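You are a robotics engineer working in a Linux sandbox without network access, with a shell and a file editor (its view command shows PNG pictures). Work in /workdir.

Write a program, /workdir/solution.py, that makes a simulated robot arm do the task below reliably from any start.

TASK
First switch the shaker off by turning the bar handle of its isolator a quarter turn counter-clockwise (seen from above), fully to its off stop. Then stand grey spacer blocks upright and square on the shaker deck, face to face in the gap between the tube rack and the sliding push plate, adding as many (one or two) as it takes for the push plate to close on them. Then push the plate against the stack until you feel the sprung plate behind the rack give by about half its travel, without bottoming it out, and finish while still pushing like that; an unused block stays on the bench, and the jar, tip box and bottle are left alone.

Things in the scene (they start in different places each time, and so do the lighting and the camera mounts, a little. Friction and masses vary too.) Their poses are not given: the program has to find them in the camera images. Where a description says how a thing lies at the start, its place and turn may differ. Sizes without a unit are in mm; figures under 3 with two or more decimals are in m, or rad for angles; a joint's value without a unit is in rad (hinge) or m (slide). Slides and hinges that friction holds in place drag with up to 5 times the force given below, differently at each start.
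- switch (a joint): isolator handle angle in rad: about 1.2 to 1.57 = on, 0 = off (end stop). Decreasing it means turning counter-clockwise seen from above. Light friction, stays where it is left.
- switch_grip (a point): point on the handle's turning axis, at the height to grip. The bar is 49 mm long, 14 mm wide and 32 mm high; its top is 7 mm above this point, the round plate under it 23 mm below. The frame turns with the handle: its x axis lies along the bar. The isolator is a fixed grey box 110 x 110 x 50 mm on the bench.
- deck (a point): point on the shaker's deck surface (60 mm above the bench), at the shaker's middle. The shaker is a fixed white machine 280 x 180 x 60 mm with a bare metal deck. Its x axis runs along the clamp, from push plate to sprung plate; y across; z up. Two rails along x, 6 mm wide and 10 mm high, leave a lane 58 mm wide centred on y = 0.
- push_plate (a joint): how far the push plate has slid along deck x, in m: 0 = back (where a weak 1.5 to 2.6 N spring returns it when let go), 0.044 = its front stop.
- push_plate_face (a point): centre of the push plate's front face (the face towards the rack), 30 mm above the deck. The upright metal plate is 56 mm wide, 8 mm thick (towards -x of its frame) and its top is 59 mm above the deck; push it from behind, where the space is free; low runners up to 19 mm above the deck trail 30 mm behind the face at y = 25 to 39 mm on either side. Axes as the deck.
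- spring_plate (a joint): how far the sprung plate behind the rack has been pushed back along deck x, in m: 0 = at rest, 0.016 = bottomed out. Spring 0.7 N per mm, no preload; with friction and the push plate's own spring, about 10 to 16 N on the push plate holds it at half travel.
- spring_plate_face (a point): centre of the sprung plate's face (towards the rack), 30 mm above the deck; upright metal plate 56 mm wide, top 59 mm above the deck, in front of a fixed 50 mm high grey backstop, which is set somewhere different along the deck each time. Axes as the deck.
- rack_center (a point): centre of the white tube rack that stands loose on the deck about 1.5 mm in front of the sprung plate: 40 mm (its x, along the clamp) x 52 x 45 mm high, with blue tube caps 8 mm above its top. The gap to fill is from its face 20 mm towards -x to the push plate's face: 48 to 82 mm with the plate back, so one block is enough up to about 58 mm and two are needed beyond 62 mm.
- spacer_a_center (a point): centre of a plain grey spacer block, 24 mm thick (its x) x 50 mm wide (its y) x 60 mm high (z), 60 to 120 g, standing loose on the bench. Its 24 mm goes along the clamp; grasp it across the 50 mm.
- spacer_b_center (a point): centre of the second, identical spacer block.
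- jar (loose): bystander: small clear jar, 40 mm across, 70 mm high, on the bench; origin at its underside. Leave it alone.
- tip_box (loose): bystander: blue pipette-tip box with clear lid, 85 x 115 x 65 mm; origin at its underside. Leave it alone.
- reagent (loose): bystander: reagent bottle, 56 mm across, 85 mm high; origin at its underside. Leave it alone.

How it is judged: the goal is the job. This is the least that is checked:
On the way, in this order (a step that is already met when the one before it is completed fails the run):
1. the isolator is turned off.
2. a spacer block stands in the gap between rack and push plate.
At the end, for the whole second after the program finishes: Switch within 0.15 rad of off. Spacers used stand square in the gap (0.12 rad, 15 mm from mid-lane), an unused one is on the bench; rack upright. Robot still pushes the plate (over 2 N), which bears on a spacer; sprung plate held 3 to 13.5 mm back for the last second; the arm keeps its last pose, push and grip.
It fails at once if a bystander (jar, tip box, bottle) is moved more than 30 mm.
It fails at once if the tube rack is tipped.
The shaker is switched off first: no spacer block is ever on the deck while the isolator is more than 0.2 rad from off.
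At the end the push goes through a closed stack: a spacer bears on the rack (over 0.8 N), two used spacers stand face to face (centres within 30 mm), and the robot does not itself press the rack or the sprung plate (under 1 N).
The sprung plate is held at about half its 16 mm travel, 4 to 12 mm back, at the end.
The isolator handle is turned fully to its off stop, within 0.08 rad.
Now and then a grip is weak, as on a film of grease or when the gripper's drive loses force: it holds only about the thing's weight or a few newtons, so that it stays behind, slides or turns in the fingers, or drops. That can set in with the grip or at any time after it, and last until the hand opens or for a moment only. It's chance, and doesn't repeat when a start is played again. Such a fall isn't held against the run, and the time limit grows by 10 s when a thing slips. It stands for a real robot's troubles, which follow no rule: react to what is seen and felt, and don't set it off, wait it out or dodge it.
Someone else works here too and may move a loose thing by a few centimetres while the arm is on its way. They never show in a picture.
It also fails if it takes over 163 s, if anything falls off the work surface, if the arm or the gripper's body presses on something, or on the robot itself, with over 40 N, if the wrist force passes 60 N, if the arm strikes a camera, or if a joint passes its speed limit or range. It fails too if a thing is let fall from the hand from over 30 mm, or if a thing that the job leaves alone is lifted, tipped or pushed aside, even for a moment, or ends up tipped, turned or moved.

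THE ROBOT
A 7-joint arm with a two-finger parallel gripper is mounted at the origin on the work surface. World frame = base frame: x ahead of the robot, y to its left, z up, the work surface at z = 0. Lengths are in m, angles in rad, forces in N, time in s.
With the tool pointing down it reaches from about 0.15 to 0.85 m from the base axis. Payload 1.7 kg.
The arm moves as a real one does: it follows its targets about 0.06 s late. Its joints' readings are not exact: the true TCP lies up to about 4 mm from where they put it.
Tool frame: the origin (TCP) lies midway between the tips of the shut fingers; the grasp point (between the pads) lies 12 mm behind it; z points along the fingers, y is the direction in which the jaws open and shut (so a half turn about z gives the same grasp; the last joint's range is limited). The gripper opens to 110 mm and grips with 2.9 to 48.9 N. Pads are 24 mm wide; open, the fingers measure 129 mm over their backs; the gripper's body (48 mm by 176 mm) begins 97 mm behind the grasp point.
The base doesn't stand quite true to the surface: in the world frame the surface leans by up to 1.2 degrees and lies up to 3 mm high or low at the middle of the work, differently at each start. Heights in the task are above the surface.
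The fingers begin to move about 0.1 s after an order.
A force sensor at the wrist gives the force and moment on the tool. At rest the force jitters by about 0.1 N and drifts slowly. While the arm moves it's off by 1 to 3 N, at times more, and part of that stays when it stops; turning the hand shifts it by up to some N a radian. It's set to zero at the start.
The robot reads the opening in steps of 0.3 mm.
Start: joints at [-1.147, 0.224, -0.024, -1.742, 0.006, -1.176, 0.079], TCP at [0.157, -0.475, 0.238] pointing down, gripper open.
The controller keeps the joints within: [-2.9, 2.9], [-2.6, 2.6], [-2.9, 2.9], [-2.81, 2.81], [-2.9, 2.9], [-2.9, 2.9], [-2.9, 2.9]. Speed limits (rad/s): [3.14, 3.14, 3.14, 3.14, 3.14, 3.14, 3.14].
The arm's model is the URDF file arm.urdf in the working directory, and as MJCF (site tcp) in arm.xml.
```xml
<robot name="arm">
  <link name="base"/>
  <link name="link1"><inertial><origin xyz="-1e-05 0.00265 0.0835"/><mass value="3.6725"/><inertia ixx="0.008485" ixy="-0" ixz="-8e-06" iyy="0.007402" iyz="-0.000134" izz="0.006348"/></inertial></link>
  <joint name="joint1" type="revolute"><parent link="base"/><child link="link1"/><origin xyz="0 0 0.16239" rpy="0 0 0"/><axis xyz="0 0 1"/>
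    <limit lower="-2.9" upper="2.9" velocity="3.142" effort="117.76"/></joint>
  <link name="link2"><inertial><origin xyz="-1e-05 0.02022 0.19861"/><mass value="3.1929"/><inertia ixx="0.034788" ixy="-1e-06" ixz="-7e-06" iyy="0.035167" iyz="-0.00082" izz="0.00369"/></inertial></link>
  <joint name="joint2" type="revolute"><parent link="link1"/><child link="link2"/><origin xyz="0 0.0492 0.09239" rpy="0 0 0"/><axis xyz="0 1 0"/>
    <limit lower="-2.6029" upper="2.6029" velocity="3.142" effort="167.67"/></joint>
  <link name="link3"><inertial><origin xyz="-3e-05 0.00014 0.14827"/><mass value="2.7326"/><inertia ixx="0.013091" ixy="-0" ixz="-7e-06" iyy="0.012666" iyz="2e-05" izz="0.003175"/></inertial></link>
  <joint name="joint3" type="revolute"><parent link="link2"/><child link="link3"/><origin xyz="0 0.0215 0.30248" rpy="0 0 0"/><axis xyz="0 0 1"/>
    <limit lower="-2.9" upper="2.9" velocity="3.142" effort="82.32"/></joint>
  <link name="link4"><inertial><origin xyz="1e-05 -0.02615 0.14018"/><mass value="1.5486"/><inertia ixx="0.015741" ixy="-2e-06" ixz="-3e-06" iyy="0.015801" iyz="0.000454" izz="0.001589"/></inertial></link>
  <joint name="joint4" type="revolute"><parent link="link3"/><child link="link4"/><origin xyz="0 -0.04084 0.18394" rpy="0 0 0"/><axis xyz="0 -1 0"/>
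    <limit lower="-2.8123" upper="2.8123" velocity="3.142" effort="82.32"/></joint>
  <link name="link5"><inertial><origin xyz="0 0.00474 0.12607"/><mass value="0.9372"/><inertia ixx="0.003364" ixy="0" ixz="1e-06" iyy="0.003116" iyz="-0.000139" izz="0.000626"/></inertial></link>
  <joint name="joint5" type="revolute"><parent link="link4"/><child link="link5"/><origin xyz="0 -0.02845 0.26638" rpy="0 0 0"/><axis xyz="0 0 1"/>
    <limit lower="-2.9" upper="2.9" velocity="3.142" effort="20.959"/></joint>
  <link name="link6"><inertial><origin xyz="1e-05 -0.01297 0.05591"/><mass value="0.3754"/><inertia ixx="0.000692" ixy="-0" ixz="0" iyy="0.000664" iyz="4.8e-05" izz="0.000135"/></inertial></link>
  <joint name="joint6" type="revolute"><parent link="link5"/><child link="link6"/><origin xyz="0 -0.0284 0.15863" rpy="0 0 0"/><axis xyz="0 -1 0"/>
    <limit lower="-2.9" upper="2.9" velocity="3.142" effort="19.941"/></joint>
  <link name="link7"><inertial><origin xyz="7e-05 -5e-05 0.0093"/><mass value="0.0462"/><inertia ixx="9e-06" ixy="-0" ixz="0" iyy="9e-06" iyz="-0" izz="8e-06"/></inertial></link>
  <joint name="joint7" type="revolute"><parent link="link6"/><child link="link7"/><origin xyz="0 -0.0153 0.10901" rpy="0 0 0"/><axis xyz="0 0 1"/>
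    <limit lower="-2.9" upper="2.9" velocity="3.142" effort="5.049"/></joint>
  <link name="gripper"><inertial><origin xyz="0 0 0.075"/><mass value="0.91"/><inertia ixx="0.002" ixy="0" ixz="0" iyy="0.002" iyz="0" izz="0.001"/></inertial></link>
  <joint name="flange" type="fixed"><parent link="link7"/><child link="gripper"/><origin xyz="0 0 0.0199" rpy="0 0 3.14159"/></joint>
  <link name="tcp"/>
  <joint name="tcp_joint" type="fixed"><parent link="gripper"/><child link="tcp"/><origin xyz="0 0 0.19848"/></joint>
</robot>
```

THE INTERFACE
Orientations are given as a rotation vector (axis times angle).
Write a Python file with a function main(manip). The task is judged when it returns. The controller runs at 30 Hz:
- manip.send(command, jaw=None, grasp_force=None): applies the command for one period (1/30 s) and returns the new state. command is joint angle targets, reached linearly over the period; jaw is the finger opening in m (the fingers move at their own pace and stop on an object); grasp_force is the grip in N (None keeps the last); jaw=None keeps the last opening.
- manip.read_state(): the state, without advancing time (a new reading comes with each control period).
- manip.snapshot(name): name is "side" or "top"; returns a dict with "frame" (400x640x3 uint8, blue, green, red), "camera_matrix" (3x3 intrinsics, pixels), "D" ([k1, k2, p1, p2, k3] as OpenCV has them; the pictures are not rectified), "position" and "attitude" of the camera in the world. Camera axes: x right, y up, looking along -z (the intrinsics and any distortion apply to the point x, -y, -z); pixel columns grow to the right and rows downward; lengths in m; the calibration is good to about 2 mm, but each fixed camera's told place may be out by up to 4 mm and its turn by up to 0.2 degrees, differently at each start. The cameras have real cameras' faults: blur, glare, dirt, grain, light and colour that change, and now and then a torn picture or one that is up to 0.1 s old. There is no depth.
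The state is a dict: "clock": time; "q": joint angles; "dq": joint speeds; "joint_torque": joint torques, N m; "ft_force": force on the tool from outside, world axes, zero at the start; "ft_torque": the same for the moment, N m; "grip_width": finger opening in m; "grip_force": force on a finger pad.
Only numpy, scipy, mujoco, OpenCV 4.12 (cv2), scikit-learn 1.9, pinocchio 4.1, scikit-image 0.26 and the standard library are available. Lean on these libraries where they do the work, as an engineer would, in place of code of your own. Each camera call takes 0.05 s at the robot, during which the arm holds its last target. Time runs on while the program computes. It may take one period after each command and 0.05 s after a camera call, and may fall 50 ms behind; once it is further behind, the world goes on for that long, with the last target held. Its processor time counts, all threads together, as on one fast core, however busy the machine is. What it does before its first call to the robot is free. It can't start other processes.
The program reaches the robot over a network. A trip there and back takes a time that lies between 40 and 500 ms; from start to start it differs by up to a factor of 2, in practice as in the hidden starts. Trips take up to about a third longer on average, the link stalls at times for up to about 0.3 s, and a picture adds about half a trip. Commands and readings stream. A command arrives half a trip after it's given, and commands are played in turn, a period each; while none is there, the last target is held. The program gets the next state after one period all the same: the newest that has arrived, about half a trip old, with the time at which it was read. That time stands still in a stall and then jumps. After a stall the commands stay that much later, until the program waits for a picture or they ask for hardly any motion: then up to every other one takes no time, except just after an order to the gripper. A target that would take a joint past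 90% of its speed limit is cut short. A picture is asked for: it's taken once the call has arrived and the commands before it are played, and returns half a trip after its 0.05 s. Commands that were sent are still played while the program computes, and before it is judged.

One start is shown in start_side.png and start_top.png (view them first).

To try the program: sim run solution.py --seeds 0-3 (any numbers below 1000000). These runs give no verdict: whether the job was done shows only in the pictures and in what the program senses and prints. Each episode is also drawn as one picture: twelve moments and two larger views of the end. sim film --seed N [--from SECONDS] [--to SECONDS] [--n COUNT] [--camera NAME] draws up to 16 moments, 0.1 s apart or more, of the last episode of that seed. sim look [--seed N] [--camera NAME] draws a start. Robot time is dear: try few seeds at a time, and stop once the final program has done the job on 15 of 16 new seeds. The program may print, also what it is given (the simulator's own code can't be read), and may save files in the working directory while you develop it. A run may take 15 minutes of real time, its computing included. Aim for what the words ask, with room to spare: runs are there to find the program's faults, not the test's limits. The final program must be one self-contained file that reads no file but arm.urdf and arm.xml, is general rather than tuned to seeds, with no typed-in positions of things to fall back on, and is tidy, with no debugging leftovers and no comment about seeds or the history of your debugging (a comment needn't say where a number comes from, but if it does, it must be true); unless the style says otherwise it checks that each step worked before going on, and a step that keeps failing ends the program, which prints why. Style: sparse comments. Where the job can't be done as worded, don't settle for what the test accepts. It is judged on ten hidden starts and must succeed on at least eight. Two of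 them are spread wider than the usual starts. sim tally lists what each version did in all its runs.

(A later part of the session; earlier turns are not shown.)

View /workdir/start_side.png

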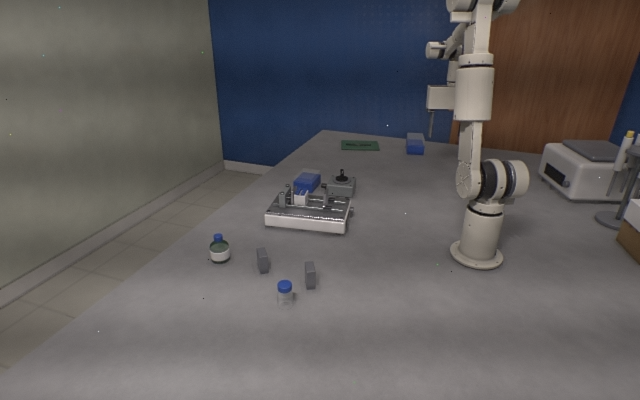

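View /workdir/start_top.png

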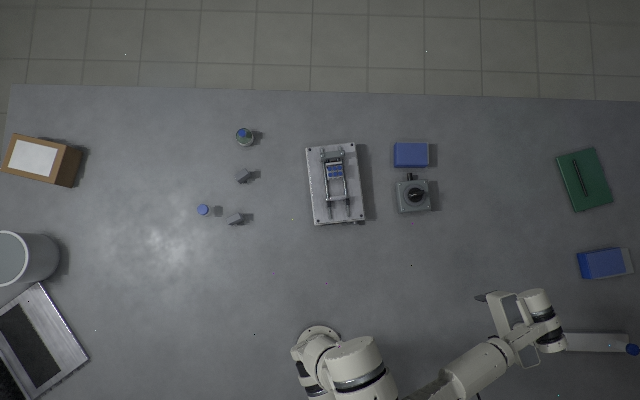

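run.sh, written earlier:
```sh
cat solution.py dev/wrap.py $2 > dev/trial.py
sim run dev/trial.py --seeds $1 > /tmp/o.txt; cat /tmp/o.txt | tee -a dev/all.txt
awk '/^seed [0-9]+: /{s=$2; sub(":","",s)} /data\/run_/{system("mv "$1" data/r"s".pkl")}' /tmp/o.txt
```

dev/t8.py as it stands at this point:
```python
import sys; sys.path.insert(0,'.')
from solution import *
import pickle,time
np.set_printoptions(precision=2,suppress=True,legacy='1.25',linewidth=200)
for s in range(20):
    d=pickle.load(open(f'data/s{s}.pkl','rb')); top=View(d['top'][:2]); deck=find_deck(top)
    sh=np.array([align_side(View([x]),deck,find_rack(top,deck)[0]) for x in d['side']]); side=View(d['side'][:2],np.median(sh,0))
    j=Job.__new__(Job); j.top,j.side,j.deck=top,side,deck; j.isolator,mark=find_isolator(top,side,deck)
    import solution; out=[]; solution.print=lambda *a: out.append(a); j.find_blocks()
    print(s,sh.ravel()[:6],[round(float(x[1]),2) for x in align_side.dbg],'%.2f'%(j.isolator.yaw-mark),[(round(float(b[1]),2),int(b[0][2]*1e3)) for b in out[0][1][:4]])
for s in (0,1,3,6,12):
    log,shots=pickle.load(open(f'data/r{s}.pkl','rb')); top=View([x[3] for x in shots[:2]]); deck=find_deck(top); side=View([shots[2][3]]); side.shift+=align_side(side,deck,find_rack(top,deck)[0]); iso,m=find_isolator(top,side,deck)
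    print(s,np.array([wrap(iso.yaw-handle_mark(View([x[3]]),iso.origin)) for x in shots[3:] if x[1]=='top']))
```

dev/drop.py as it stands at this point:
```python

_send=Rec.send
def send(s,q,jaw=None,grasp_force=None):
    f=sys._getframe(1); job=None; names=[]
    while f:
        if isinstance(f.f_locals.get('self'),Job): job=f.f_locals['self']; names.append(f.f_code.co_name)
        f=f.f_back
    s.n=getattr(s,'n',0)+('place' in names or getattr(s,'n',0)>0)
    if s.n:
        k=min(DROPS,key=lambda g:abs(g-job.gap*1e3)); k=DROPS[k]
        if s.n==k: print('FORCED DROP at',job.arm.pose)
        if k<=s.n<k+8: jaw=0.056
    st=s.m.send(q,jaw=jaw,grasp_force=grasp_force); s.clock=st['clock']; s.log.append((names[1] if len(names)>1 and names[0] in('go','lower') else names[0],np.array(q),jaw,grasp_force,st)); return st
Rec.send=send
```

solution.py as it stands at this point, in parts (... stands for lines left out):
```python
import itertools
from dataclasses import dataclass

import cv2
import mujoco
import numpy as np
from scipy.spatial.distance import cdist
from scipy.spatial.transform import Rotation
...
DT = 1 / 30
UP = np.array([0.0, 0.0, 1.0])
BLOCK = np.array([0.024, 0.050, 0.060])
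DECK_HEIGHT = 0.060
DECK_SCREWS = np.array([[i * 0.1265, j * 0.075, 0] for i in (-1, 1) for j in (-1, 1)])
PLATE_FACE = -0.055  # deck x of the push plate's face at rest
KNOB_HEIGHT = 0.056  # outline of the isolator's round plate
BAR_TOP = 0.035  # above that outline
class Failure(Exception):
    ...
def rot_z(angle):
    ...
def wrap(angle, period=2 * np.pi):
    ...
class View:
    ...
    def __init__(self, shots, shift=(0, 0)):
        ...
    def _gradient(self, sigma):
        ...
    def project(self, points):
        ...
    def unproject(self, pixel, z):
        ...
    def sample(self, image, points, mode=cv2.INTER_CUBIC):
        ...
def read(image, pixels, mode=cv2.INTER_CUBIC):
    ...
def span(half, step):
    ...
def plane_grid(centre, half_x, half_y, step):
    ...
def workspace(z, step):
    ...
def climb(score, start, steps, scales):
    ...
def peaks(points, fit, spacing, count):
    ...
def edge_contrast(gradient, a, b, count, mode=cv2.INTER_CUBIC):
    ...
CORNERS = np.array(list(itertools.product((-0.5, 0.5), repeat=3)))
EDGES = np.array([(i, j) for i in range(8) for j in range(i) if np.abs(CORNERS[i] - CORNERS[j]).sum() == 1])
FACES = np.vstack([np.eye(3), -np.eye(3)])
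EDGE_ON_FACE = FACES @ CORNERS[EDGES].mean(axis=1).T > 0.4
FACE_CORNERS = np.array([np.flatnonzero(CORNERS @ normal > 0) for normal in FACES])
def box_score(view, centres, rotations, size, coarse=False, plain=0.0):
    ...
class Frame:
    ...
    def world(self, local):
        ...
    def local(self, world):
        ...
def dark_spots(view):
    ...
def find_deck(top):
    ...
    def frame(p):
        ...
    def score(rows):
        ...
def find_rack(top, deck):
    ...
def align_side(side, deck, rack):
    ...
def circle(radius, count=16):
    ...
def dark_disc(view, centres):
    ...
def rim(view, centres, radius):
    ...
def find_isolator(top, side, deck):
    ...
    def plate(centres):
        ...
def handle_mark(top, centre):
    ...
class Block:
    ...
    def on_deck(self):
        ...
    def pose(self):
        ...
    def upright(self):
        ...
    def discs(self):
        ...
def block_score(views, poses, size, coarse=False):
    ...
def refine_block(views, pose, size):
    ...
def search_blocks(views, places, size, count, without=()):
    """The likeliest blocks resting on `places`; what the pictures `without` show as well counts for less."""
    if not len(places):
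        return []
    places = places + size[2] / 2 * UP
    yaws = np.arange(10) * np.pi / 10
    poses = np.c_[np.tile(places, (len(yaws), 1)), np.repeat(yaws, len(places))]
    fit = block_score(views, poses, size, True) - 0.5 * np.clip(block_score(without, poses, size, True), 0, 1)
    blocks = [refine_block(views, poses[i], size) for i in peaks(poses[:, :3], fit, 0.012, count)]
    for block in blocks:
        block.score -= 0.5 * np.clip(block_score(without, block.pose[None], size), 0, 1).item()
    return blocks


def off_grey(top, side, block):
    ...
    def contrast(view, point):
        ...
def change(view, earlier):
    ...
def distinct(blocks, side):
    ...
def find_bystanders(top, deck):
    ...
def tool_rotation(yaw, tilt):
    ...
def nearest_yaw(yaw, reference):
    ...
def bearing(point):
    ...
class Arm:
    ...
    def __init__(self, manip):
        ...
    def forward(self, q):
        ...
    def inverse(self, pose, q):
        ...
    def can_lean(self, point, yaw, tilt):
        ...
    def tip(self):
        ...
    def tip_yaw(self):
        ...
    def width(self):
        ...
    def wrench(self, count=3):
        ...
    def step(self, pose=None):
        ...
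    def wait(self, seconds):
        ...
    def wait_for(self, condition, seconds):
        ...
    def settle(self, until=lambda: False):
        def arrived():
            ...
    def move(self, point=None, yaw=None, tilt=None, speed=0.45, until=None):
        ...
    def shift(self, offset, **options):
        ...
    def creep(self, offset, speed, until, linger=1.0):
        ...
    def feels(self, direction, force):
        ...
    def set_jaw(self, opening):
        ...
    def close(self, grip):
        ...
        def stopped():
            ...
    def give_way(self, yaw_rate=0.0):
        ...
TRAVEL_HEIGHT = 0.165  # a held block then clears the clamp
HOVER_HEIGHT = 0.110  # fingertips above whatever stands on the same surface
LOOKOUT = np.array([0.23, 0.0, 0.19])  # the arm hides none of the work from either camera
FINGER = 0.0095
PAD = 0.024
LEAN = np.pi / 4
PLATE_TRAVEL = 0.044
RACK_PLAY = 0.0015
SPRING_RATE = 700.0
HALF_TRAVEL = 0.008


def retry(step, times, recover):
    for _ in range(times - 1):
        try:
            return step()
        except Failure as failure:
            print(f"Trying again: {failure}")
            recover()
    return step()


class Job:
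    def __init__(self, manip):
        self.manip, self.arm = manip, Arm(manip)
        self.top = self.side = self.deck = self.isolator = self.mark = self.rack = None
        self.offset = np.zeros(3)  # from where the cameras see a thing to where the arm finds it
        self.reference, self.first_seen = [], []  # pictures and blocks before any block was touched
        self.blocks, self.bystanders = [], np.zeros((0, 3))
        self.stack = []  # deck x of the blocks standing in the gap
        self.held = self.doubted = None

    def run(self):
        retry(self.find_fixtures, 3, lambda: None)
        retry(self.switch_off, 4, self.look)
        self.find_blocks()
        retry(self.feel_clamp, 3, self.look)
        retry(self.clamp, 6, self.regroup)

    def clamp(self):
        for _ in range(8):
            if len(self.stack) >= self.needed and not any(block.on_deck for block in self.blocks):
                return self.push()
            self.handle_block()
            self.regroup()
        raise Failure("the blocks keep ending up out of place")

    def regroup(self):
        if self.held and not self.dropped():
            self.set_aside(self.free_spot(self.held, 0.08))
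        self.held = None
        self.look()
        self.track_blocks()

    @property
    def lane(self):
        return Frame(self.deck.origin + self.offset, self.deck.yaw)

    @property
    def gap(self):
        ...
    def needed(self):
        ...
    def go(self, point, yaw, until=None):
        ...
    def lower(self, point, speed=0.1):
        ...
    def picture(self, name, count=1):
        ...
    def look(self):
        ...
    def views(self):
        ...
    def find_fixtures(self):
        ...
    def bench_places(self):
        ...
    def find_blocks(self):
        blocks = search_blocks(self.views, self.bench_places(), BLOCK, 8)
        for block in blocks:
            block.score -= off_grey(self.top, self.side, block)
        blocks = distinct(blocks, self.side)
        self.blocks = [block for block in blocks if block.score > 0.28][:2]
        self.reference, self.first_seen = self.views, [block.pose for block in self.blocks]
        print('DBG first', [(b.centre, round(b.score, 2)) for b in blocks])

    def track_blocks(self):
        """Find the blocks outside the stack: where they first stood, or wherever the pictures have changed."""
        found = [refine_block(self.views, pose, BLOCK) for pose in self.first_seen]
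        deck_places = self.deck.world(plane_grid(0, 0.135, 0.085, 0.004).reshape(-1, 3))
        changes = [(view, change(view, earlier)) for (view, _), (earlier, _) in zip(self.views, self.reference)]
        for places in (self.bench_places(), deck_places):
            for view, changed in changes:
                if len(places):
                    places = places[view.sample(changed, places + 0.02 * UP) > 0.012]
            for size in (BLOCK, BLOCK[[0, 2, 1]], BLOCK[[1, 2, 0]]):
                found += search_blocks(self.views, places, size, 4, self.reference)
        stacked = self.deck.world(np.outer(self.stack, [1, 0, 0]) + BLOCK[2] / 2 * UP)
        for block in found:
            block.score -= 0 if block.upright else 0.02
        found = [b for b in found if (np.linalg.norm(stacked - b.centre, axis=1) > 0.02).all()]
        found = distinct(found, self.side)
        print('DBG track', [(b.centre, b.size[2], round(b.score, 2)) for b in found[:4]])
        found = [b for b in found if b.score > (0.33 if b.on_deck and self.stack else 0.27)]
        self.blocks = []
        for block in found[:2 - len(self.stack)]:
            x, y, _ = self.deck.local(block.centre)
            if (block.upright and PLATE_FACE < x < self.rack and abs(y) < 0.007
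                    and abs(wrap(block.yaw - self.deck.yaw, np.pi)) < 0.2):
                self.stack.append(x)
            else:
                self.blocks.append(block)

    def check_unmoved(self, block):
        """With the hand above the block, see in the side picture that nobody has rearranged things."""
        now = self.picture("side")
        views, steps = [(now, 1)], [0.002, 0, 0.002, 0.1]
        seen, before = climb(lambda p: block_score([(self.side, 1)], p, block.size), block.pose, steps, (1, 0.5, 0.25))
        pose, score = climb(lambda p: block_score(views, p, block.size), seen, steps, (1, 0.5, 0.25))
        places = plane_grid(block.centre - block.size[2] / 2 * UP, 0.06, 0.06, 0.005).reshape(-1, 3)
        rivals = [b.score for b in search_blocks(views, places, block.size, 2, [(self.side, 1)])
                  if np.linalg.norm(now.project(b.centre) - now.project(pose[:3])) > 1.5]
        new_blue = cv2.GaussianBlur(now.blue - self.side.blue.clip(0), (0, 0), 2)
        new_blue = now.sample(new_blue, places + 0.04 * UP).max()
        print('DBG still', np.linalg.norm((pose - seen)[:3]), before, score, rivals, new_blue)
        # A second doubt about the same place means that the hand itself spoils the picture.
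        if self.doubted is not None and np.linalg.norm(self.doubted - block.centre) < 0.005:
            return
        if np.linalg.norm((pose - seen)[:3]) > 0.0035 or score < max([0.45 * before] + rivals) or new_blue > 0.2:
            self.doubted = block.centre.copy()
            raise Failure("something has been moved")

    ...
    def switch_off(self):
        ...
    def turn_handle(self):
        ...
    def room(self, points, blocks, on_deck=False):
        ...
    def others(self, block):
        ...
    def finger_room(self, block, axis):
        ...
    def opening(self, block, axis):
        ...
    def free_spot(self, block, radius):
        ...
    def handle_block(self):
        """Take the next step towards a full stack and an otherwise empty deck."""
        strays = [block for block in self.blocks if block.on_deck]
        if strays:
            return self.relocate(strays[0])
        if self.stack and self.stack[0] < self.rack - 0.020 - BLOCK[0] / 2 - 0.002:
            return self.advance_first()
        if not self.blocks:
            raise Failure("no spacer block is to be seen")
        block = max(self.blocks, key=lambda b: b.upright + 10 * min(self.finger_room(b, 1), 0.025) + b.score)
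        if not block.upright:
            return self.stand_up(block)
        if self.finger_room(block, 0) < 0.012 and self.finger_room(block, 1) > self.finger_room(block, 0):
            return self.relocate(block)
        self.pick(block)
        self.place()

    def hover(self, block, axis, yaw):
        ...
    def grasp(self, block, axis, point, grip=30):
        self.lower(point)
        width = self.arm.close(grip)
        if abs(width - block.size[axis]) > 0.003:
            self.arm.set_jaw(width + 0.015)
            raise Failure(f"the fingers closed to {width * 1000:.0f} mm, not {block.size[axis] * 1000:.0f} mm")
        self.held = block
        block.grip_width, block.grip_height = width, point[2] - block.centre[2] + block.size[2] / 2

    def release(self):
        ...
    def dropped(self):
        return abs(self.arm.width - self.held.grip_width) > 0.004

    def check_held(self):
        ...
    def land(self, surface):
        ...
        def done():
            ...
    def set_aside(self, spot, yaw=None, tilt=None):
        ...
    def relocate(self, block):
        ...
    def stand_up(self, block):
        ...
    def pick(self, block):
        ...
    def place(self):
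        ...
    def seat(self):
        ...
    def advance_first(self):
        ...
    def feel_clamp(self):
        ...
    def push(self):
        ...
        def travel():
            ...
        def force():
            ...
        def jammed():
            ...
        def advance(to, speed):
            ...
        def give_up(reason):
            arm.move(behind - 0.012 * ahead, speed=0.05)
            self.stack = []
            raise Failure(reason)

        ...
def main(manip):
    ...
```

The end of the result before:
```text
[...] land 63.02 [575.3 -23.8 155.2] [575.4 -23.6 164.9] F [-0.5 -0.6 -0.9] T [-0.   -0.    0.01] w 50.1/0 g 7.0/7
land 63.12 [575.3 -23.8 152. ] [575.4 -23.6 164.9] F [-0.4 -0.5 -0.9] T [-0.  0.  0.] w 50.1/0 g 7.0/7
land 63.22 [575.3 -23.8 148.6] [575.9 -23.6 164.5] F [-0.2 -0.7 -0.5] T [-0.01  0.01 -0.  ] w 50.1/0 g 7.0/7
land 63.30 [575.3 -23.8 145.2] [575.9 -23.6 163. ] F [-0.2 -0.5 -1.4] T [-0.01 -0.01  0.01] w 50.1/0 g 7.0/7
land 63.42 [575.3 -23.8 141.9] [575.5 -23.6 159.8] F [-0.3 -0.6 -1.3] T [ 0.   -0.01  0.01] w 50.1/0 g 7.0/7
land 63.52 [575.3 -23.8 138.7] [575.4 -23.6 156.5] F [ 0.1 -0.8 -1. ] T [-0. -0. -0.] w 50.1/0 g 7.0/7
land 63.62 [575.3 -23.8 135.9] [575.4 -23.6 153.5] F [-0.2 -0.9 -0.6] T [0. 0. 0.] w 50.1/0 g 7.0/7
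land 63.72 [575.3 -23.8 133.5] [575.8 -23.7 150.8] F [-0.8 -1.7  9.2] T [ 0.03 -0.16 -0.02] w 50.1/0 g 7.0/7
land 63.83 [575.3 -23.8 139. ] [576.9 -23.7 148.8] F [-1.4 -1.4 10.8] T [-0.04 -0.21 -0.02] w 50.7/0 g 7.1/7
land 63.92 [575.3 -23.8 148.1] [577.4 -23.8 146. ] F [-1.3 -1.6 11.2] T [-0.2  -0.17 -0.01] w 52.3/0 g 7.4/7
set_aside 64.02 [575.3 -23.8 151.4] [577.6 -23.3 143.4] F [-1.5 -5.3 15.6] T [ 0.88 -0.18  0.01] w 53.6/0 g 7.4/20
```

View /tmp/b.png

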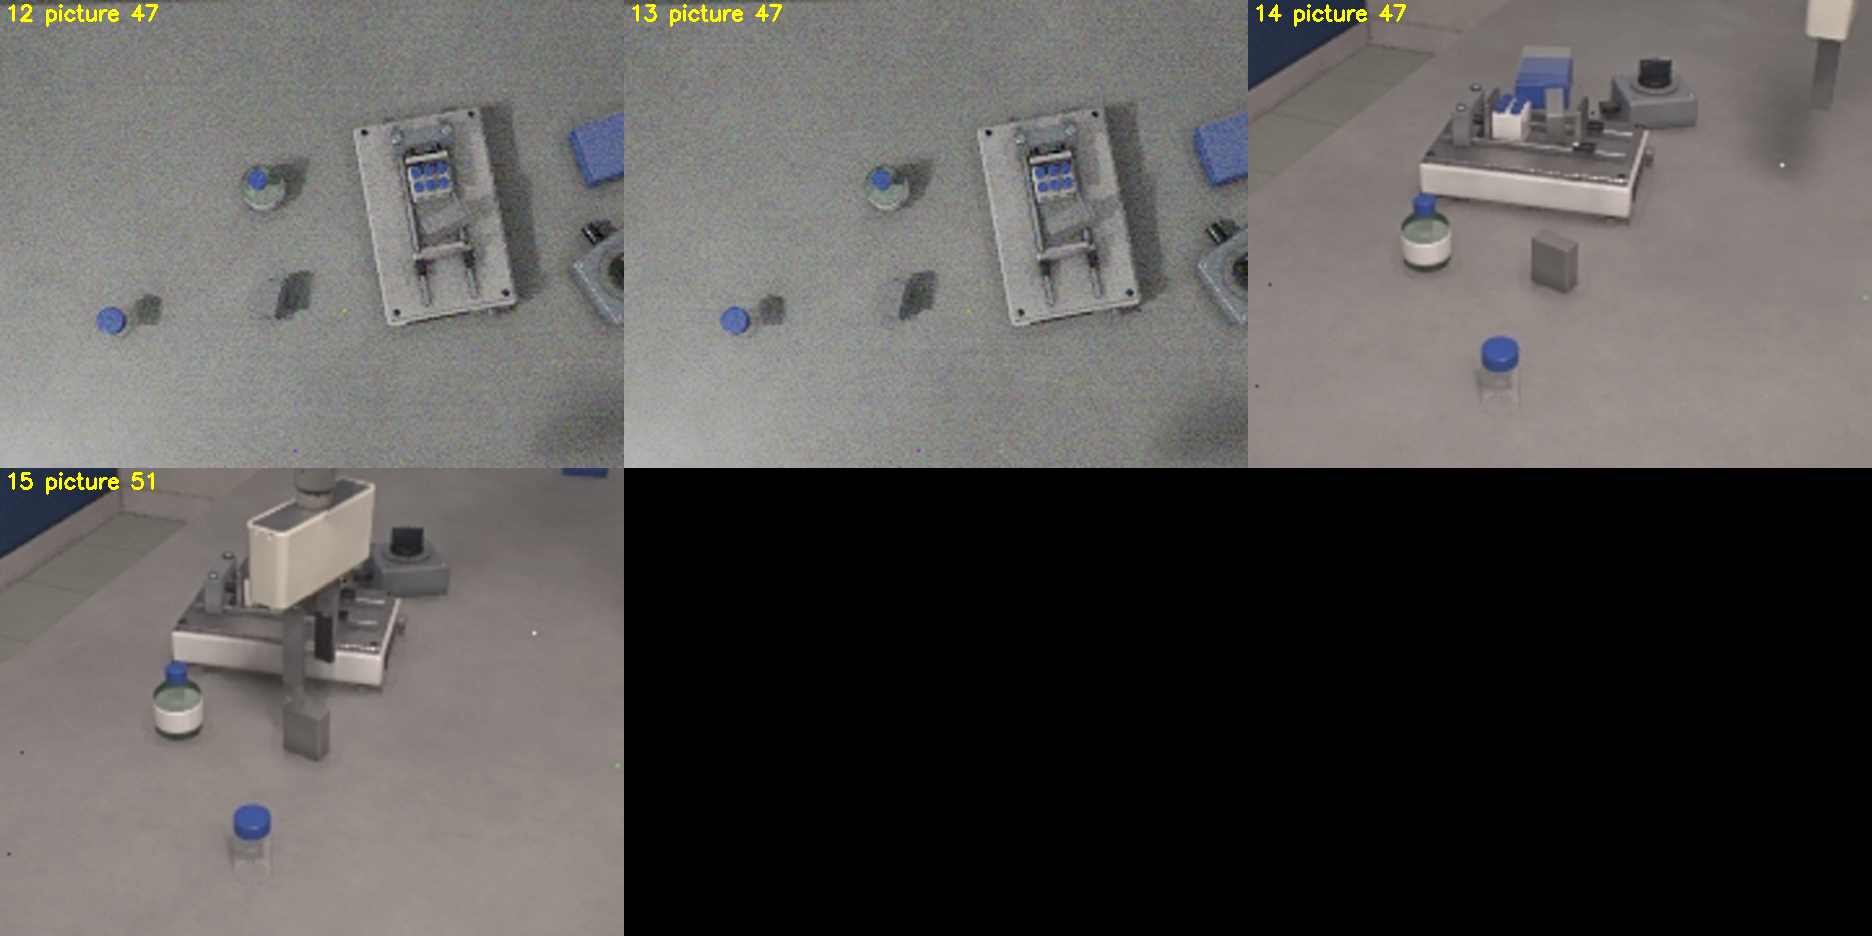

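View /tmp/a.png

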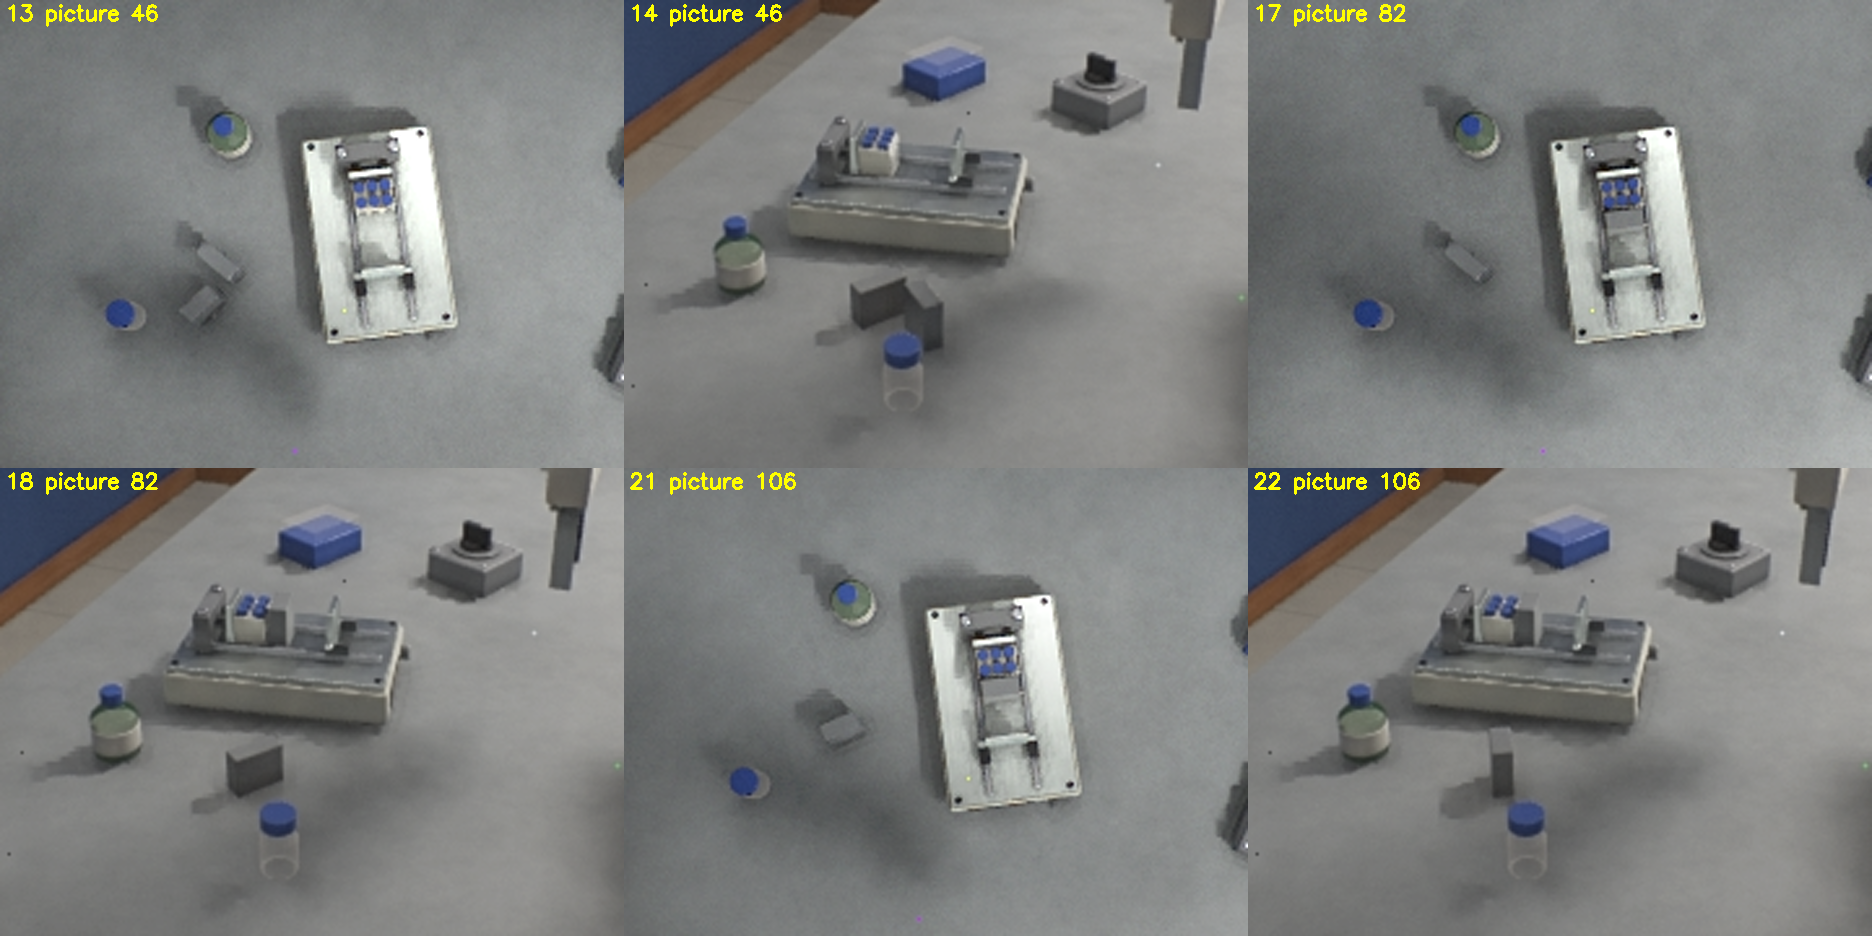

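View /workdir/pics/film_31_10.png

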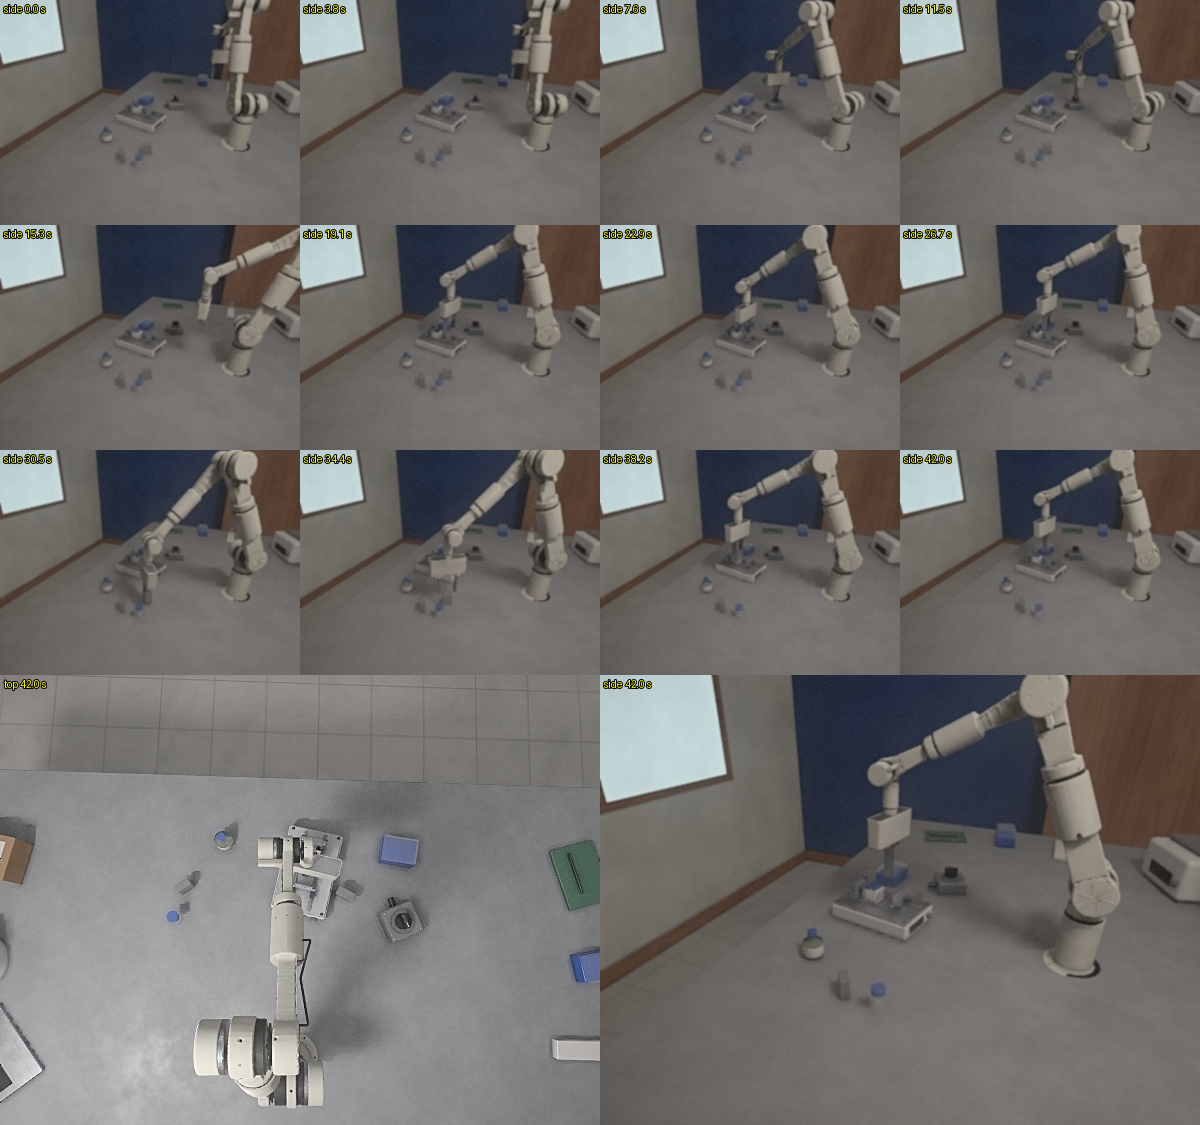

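```bash
cd /workdir; cat > dev/t9.py <<'E'
import sys,pickle; sys.path.insert(0,'.')
from solution import *
for s,t,c in [(3,26.3,(.361,.354,.028)),(2,26.0,(.444,.399,.035)),(8,26.2,(.555,.228,.028)),(9,26.7,(.553,.258,.029))]:
    log,shots=pickle.load(open(f'data/r{s}.pkl','rb'))
    class M:
        def read_state(s): return log[0][4]
    a=Arm(M()); T=np.array([l[4]['clock'] for l in log]); p=a.forward(log[np.abs(T-t).argmin()][4]['q'])[0]
    print(s,(p-c).round(3),np.linalg.norm(p-c).round(3))
E
python dev/t9.py
python - <<'E'
s=open('solution.py').read()
def rep(a,b):
    global s
    assert a in s,a
    s=s.replace(a,b)
rep('''    for _ in range(times - 1):
        try:
            return step()
        except Failure as failure:
            print(f"Trying again: {failure}")
            recover()
    return step()
''','''    for attempt in range(times):
        try:
            if attempt and recover:
                recover()
            return step()
        except Failure as failure:
            if attempt == times - 1:
                raise
            print(f"Trying again: {failure}")
''')
rep("def retry(step, times, recover):","def retry(step, times, recover=None):")
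rep("retry(self.find_fixtures, 3, lambda: None)","retry(self.find_fixtures, 3)")
rep('''        self.reference, self.first_seen = [], []  # pictures and blocks before any block was touched
        self.blocks, self.bystanders = [], np.zeros((0, 3))
''','''        self.blocks, self.bystanders = [], np.zeros((0, 3))
        self.untouched = self.reference = None  # pictures and blocks: at first, and when both were last accounted for
''')
rep("retry(self.clamp, 6, self.regroup)","retry(self.clamp, 7, self.recover)")
rep('''            self.handle_block()
            self.regroup()
''','''            self.handle_block()
            self.look()
            self.track_blocks(search_deck=False)
''')
rep('''    def regroup(self):
        if self.held and not self.dropped():
            self.set_aside(self.free_spot(self.held, 0.08))
        self.held = None
        self.look()
        self.track_blocks()
''','''    def recover(self):
        if self.held and not self.arm.wait_for(self.dropped, 0.7):
            self.set_aside(self.free_spot(self.held, 0.08))
        self.held = None
        self.look()
        self.track_blocks(search_deck=True)
''')
rep("return abs(self.arm.width - self.held.grip_width) > 0.004","return self.arm.width < self.held.grip_width - 0.004")
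rep("self.reference, self.first_seen = self.views, [block.pose for block in self.blocks]","self.untouched = self.reference = self.views, [replace(block) for block in self.blocks]")
rep("from dataclasses import dataclass","from dataclasses import dataclass, replace")
rep("block.score -= 0.5 * np.clip","block.score -= 0.5 * np.clip")
rep("            self.stack = []\n            raise","            self.stack, self.reference = [], self.untouched\n            raise")
a=s.index("    def track_blocks"); b=s.index("    def check_unmoved")
s=s[:a]+'''    def track_blocks(self, search_deck):
        """Find the blocks outside the stack: where they were last seen, or wherever the pictures have changed."""
        earlier, known = self.reference
        found = [refine_block(self.views, block.pose, block.size) for block in known]
        found = [block for block in found if block.score > (0.22 if block.on_deck else 0.3)]
        regions = [self.bench_places()]
        if search_deck:
            regions.append(self.deck.world(plane_grid(0, 0.135, 0.085, 0.004).reshape(-1, 3)))
        changes = [(view, change(view, old)) for (view, _), (old, _) in zip(self.views, earlier)]
        for places in regions:
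            for view, changed in changes:
                places = places[view.sample(changed, places + 0.02 * UP) > 0.012] if len(places) else places
            for size in (BLOCK, BLOCK[[0, 2, 1]], BLOCK[[1, 2, 0]]):
                found += search_blocks(self.views, places, size, 4, earlier)
        for block in found:
            block.score += 0.02 * block.upright - 0.06 * self.behind_shaker(block)
        stacked = self.deck.world(np.outer(self.stack, [1, 0, 0]) + BLOCK[2] / 2 * UP)
        found = distinct([b for b in found if (np.linalg.norm(stacked - b.centre, axis=1) > 0.02).all()], self.side)
        print('DBG track', [(b.centre, b.size[2], round(b.score, 2)) for b in found[:4]])
        self.blocks = []
        for block in [block for block in found if block.score > 0.24][:2 - len(self.stack)]:
            x, y, _ = self.deck.local(block.centre)
            if (block.upright and block.score > 0.32 and PLATE_FACE < x < self.rack and abs(y) < 0.006
                    and abs(wrap(block.yaw - self.deck.yaw, np.pi)) < 0.15):
                self.stack.append(x)
            else:
                self.blocks.append(block)
        if len(self.blocks) + len(self.stack) == 2:
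            self.reference = self.views, [replace(block) for block in self.blocks]

    def behind_shaker(self, block):
        """Whether what the side camera seems to show of a block on the bench could be something on the deck."""
        pixel = self.side.project(block.centre)
        ray = self.deck.local(np.array([self.side.unproject(pixel, z) for z in (0.05, 0.08, 0.11)]))
        return not block.on_deck and (np.abs(ray[:, :2]) < [0.14, 0.09]).all(axis=1).any()

'''+s[b:]
rep("if abs(width - block.size[axis]) > 0.003:","if not -0.003 < width - block.size[axis] < (0.012 if block.on_deck else 0.003):")
rep("if self.stack and self.stack[0] <","if len(self.stack) == 1 and self.stack[0] <")
open('solution.py','w').write(s)
E
sed 's/if k<=s.n<k+8: jaw=0.056/if k<=s.n<k+14: jaw=0.052/' dev/drop.py > dev/d1.py; echo "DROPS={72.6:62,65.8:95,70.2:36,55.4:52}" >> dev/d1.py; bash dev/run.sh 9,10,14,17 dev/d1.py | grep -v "DBG \(\[\|drag\|offset\|first\)" | cut -c1-300
```

```text
3 [ 0.095 -0.254  0.137] 0.304
2 [ 0.016 -0.117  0.13 ] 0.176
8 [-0.015 -0.083  0.137] 0.161
9 [-0.001 -0.119  0.137] 0.181
seed 9: stopped at 173.01 s: out of time (173.01 s, 2.86 s of it while the program computed)
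  peaks (forces smoothed over 0.04 s; joint_speed as a share of its limit): {'wrist_N': 18.7, 'joint_speed': 0.63}; upsets: ['spacer_a was moved 22 mm at 25.9 s']
  printed:
    0.0 gap 72.6 mm: 2 block(s)
    13.5 isolator at its stop, seen 0.05 rad from off
    26.3 DBG still 0.0038078865529319068 0.48706406 0.26801208 [0.44799158, 0.45352143] 0.0063515827
    26.3 Trying again: something has been moved
    29.0 DBG track [(array([0.4841, 0.21  , 0.0317]), 0.06, 0.46), (array([0.533 , 0.246 , 0.0277]), 0.06, 0.43), (array([0.543 , 0.2536, 0.0111]), 0.024, 0.29), (array([0.5635, 0.2109, 0.0149]), 0.024, 0.28)]
    33.4 DBG still 0.0 0.5077922 0.39973497 [0.2424699, 0.16134936] 0.002653476
    43.7 FORCED DROP at [0.5688 0.0181 0.165  0.1554 0.    ]
    44.9 DBG land 0.07492787150218785 False
    44.9 Trying again: the block slipped from the fingers
    46.1 DBG track [(array([0.4841, 0.2088, 0.0308]), 0.06, 0.46), (array([ 0.5824, -0.028 ,  0.0927]), 0.05, 0.27), (array([0.53  , 0.1985, 0.0213]), 0.06, 0.19), (array([ 0.605 , -0.0841,  0.0915]), 0.06, 0.17)]
    50.5 DBG still 0.0 0.22102769 0.22342663 [0.15862134] 0.023629943
    62.0 DBG land 0.008093038563739295 True
    64.0 DBG track [(array([0.4848, 0.209 , 0.0303]), 0.06, 0.45), (array([0.3488, 0.1284, 0.0253]), 0.05, 0.37), (array([0.3479, 0.0777, 0.0065]), 0.024, 0.22), (array([0.3229, 0.1148, 0.0243]), 0.05, 0.19)]
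    68.4 DBG still 0.0011180339887498958 0.5261617 0.37349215 [0.17508084, 0.19111125] 0.005169558
    86.3 DBG land 0.0007978222015964653 True
    89.8 DBG track [(array([0.3482, 0.1291, 0.0262]), 0.05, 0.37), (array([ 0.6462, -0.126 ,  0.0335]), 0.06, 0.24), (array([ 0.6059, -0.1379,  0.0321]), 0.06, 0.13), (array([ 0.668 , -0.1258,  0.0081]), 0.024, 0.11)]
    94.2 DBG still 0.0 0.4392292 0.38713968 [0.18352365, 0.1468986] 0.00288079
    106.3 DBG land -0.00012238962038740864 True
    108.8 DBG track [(array([0.3482, 0.1329, 0.0298]), 0.05, 0.38), (array([0.3571, 0.095 , 0.028 ]), 0.06, 0.15), (array([0.3696, 0.0898, 0.0107]), 0.024, 0.08)]
    112.9 DBG still 0.0011180339887498958 0.47340155 0.39842138 [0.20453472, 0.16507472] 0.0023265397
    125.0 DBG land -4.106677374688533e-05 True
    127.4 DBG track [(array([0.3482, 0.1254, 0.0261]), 0.05, 0.39)]
    131.4 DBG still 0.0007071067811865482 0.4540206 0.3773742 [0.18293309, 0.16308776] 0.0027703713
    143.7 DBG land -0.0001973824306409841 True
    146.1 DBG track [(array([0.3461, 0.1275, 0.0255]), 0.05, 0.4), (array([0.3859, 0.0925, 0.0318]), 0.06, 0.18), (array([0.333 , 0.1325, 0.0071]), 0.024, 0.16), (array([0.364 , 0.0823, 0.0261]), 0.06, 0.15)]
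    150.2 DBG still 0.0005000000000000004 0.48739582 0.4474585 [0.18059683, 0.13730809] 0.0017566514
    162.4 DBG land 0.0022217964685573716 True
    164.8 DBG track [(array([0.347 , 0.1287, 0.0264]), 0.05, 0.42), (array([0.3544, 0.0996, 0.0257]), 0.06, 0.16)]
    169.0 DBG still 0.0005000000000000004 0.47028968 0.41091716 [0.18743578, 0.15844497] 0.002634061
    data/run_1799219670_25687.pkl
seed 10: ran (58.91 s, 1.97 s of it while the program computed)
  peaks (forces smoothed over 0.04 s; joint_speed as a share of its limit): {'wrist_N': 19.46, 'joint_speed': 0.63}
  printed:
    0.0 gap 65.8 mm: 2 block(s)
    13.9 isolator at its stop, seen -0.09 rad from off
    27.3 DBG still 0.002549509756796395 0.46703076 0.46709612 [0.2424234, 0.16304436] 0.016272904
    38.9 FORCED DROP at [ 0.5774 -0.0264  0.165  -0.203   0.    ]
    40.4 DBG land 0.06466564463675797 False
    40.4 Trying again: the block slipped from the fingers
    41.8 DBG track [(array([0.541 , 0.3684, 0.0337]), 0.06, 0.43), (array([ 0.5564, -0.0137,  0.0957]), 0.06, 0.25), (array([ 0.5686, -0.0826,  0.087 ]), 0.06, 0.17), (array([ 0.5738, -0.0192,  0.0764]), 0.024, 0.14)]
    41.8 Trying again: there is no room to grasp a block
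    45.0 DBG track [(array([0.5406, 0.369 , 0.0336]), 0.06, 0.41), (array([ 0.5564, -0.0142,  0.0957]), 0.06, 0.31)]
    45.0 Trying again: there is no room to grasp a block
    47.5 DBG track [(array([0.541 , 0.3685, 0.0333]), 0.06, 0.42), (array([ 0.5564, -0.0142,  0.0957]), 0.06, 0.31)]
    47.5 Trying again: there is no room to grasp a block
    50.0 DBG track [(array([0.541 , 0.3685, 0.0338]), 0.06, 0.42), (array([ 0.5564, -0.0142,  0.0957]), 0.06, 0.31)]
    50.0 Trying again: there is no room to grasp a block
    52.4 DBG track [(array([0.541 , 0.3685, 0.0329]), 0.06, 0.43), (array([ 0.5564, -0.0146,  0.0947]), 0.06, 0.31)]
    52.4 Trying again: there is no room to grasp a block
    54.9 DBG track [(array([0.5409, 0.3687, 0.0327]), 0.06, 0.43), (array([ 0.5567, -0.0139,  0.0957]), 0.06, 0.29)]
    54.9 Stopped: there is no room to grasp a block
    data/run_1799219590_25690.pkl
seed 14: stopped at 173.01 s: out of time (173.01 s, 2.46 s of it while the program computed)
  peaks (forces smoothed over 0.04 s; joint_speed as a share of its limit): {'wrist_N': 19.5, 'joint_speed': 0.63}
  printed:
    0.0 gap 70.2 mm: 2 block(s)
    14.1 isolator at its stop, seen -0.08 rad from off
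    27.2 DBG still 0.0007071067811865482 0.56901217 0.5527437 [0.21518365] 0.00956485
    37.1 FORCED DROP at [0.4552 0.2276 0.165  0.8408 0.    ]
    38.3 Trying again: the block slipped from the fingers
    39.5 DBG track [(array([0.4315, 0.3996, 0.0289]), 0.06, 0.45), (array([0.49  , 0.1753, 0.0212]), 0.05, 0.41), (array([0.507 , 0.165 , 0.0249]), 0.05, 0.22), (array([0.4813, 0.1931, 0.014 ]), 0.024, 0.22)]
    44.3 DBG still 0.0022360679774997916 0.43382007 0.47732243 [0.18630959] 0.008576651
    62.7 DBG land 0.002898576542296777 True
    66.1 DBG track [(array([0.49  , 0.1753, 0.021 ]), 0.05, 0.45)]
    70.3 DBG still 0.0010000000000000009 0.42351907 0.43665746 [0.22680081, 0.1783593] 0.008657077
    82.6 DBG land 0.004761150326681084 True
    85.1 DBG track [(array([0.4507, 0.1744, 0.0206]), 0.05, 0.44), (array([0.4639, 0.2124, 0.0313]), 0.06, 0.27), (array([0.4347, 0.1862, 0.0067]), 0.024, 0.26), (array([0.4157, 0.1973, 0.0177]), 0.05, 0.24)]
    89.5 DBG still 0.0011180339887498958 0.51540685 0.52439755 [0.1856749] 0.006931265
    104.0 DBG land 0.0006542393286785159 True
    107.3 DBG track [(array([0.4533, 0.1743, 0.0247]), 0.05, 0.37), (array([0.4153, 0.1946, 0.0294]), 0.06, 0.17), (array([0.4165, 0.1579, 0.0253]), 0.06, 0.15), (array([0.4332, 0.2225, 0.0313]), 0.05, 0.15)]
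    111.8 DBG still 0.0020615528128088323 0.35843995 0.3661365 [0.19946776, 0.2000483] 0.009199666
    126.8 DBG land -0.005063363635455585 True
    130.1 DBG track [(array([0.4503, 0.1794, 0.0246]), 0.05, 0.46), (array([0.4285, 0.2024, 0.0311]), 0.06, 0.18), (array([0.4757, 0.1554, 0.0193]), 0.05, 0.11)]
    134.8 DBG still 0.002549509756796395 0.4802369 0.47380185 [0.1961114, 0.21617998] 0.005511079
    148.5 DBG land 0.006777448672211792 True
    151.9 DBG track [(array([0.4521, 0.1755, 0.0292]), 0.05, 0.41), (array([0.4412, 0.1738, 0.0103]), 0.024, 0.25), (array([0.4165, 0.1942, 0.0291]), 0.05, 0.17), (array([0.4177, 0.1577, 0.0271]), 0.06, 0.17)]
    156.4 DBG still 0.0007071067811865482 0.4072118 0.40678164 [0.20509437, 0.19927695] 0.00448681
    172.0 DBG land -0.010466958995306912 True
    data/run_1799219664_25691.pkl
seed 17: ran (75.08 s, 1.48 s of it while the program computed)
  peaks (forces smoothed over 0.04 s; joint_speed as a share of its limit): {'wrist_N': 25.78, 'joint_speed': 0.63}
  printed:
    0.0 gap 55.4 mm: 1 block(s)
    12.7 isolator at its stop, seen -0.07 rad from off
    24.6 DBG still 0.0011180339887498958 0.5566638 0.4297481 [0.2166935, 0.2476322] 0.0102133015
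    33.8 FORCED DROP at [ 0.5688  0.0456  0.165  -0.0717  0.    ]
    35.2 DBG land 0.07501546653528873 False
    35.2 Trying again: the block slipped from the fingers
    36.3 DBG track [(array([0.4506, 0.1414, 0.0329]), 0.06, 0.48), (array([0.5669, 0.263 , 0.0287]), 0.05, 0.45), (array([0.6204, 0.2583, 0.0119]), 0.024, 0.2), (array([0.5809, 0.2703, 0.0119]), 0.024, 0.19)]
    39.9 DBG still 0.0026925824035672545 0.48245502 0.37460533 [0.15137199, 0.16666886] 0.01197348
    57.3 DBG land 0.0012987602016846234 True
    59.4 DBG track [(array([0.5677, 0.2623, 0.0286]), 0.05, 0.46), (array([0.477 , 0.0811, 0.0315]), 0.05, 0.18), (array([ 0.6169, -0.137 ,  0.0289]), 0.06, 0.17), (array([0.4991, 0.0795, 0.03  ]), 0.06, 0.11)]
    71.0 DBG closed 0.0329 0.03178723539331332 0.005405622145643612 2.1937034695481916
    73.4 holding 8.5 N: the sprung plate is back 7.9 mm by travel, 9.0 mm by force
    data/run_1799219603_25692.pkl
seed 9 drawn, picture: /workdir/pics/film_35_9.png
seed 10 drawn, picture: /workdir/pics/film_35_10.png
seed 14 drawn, picture: /workdir/pics/film_35_14.png
seed 17 drawn, picture: /workdir/pics/film_35_17.png
4 run
```

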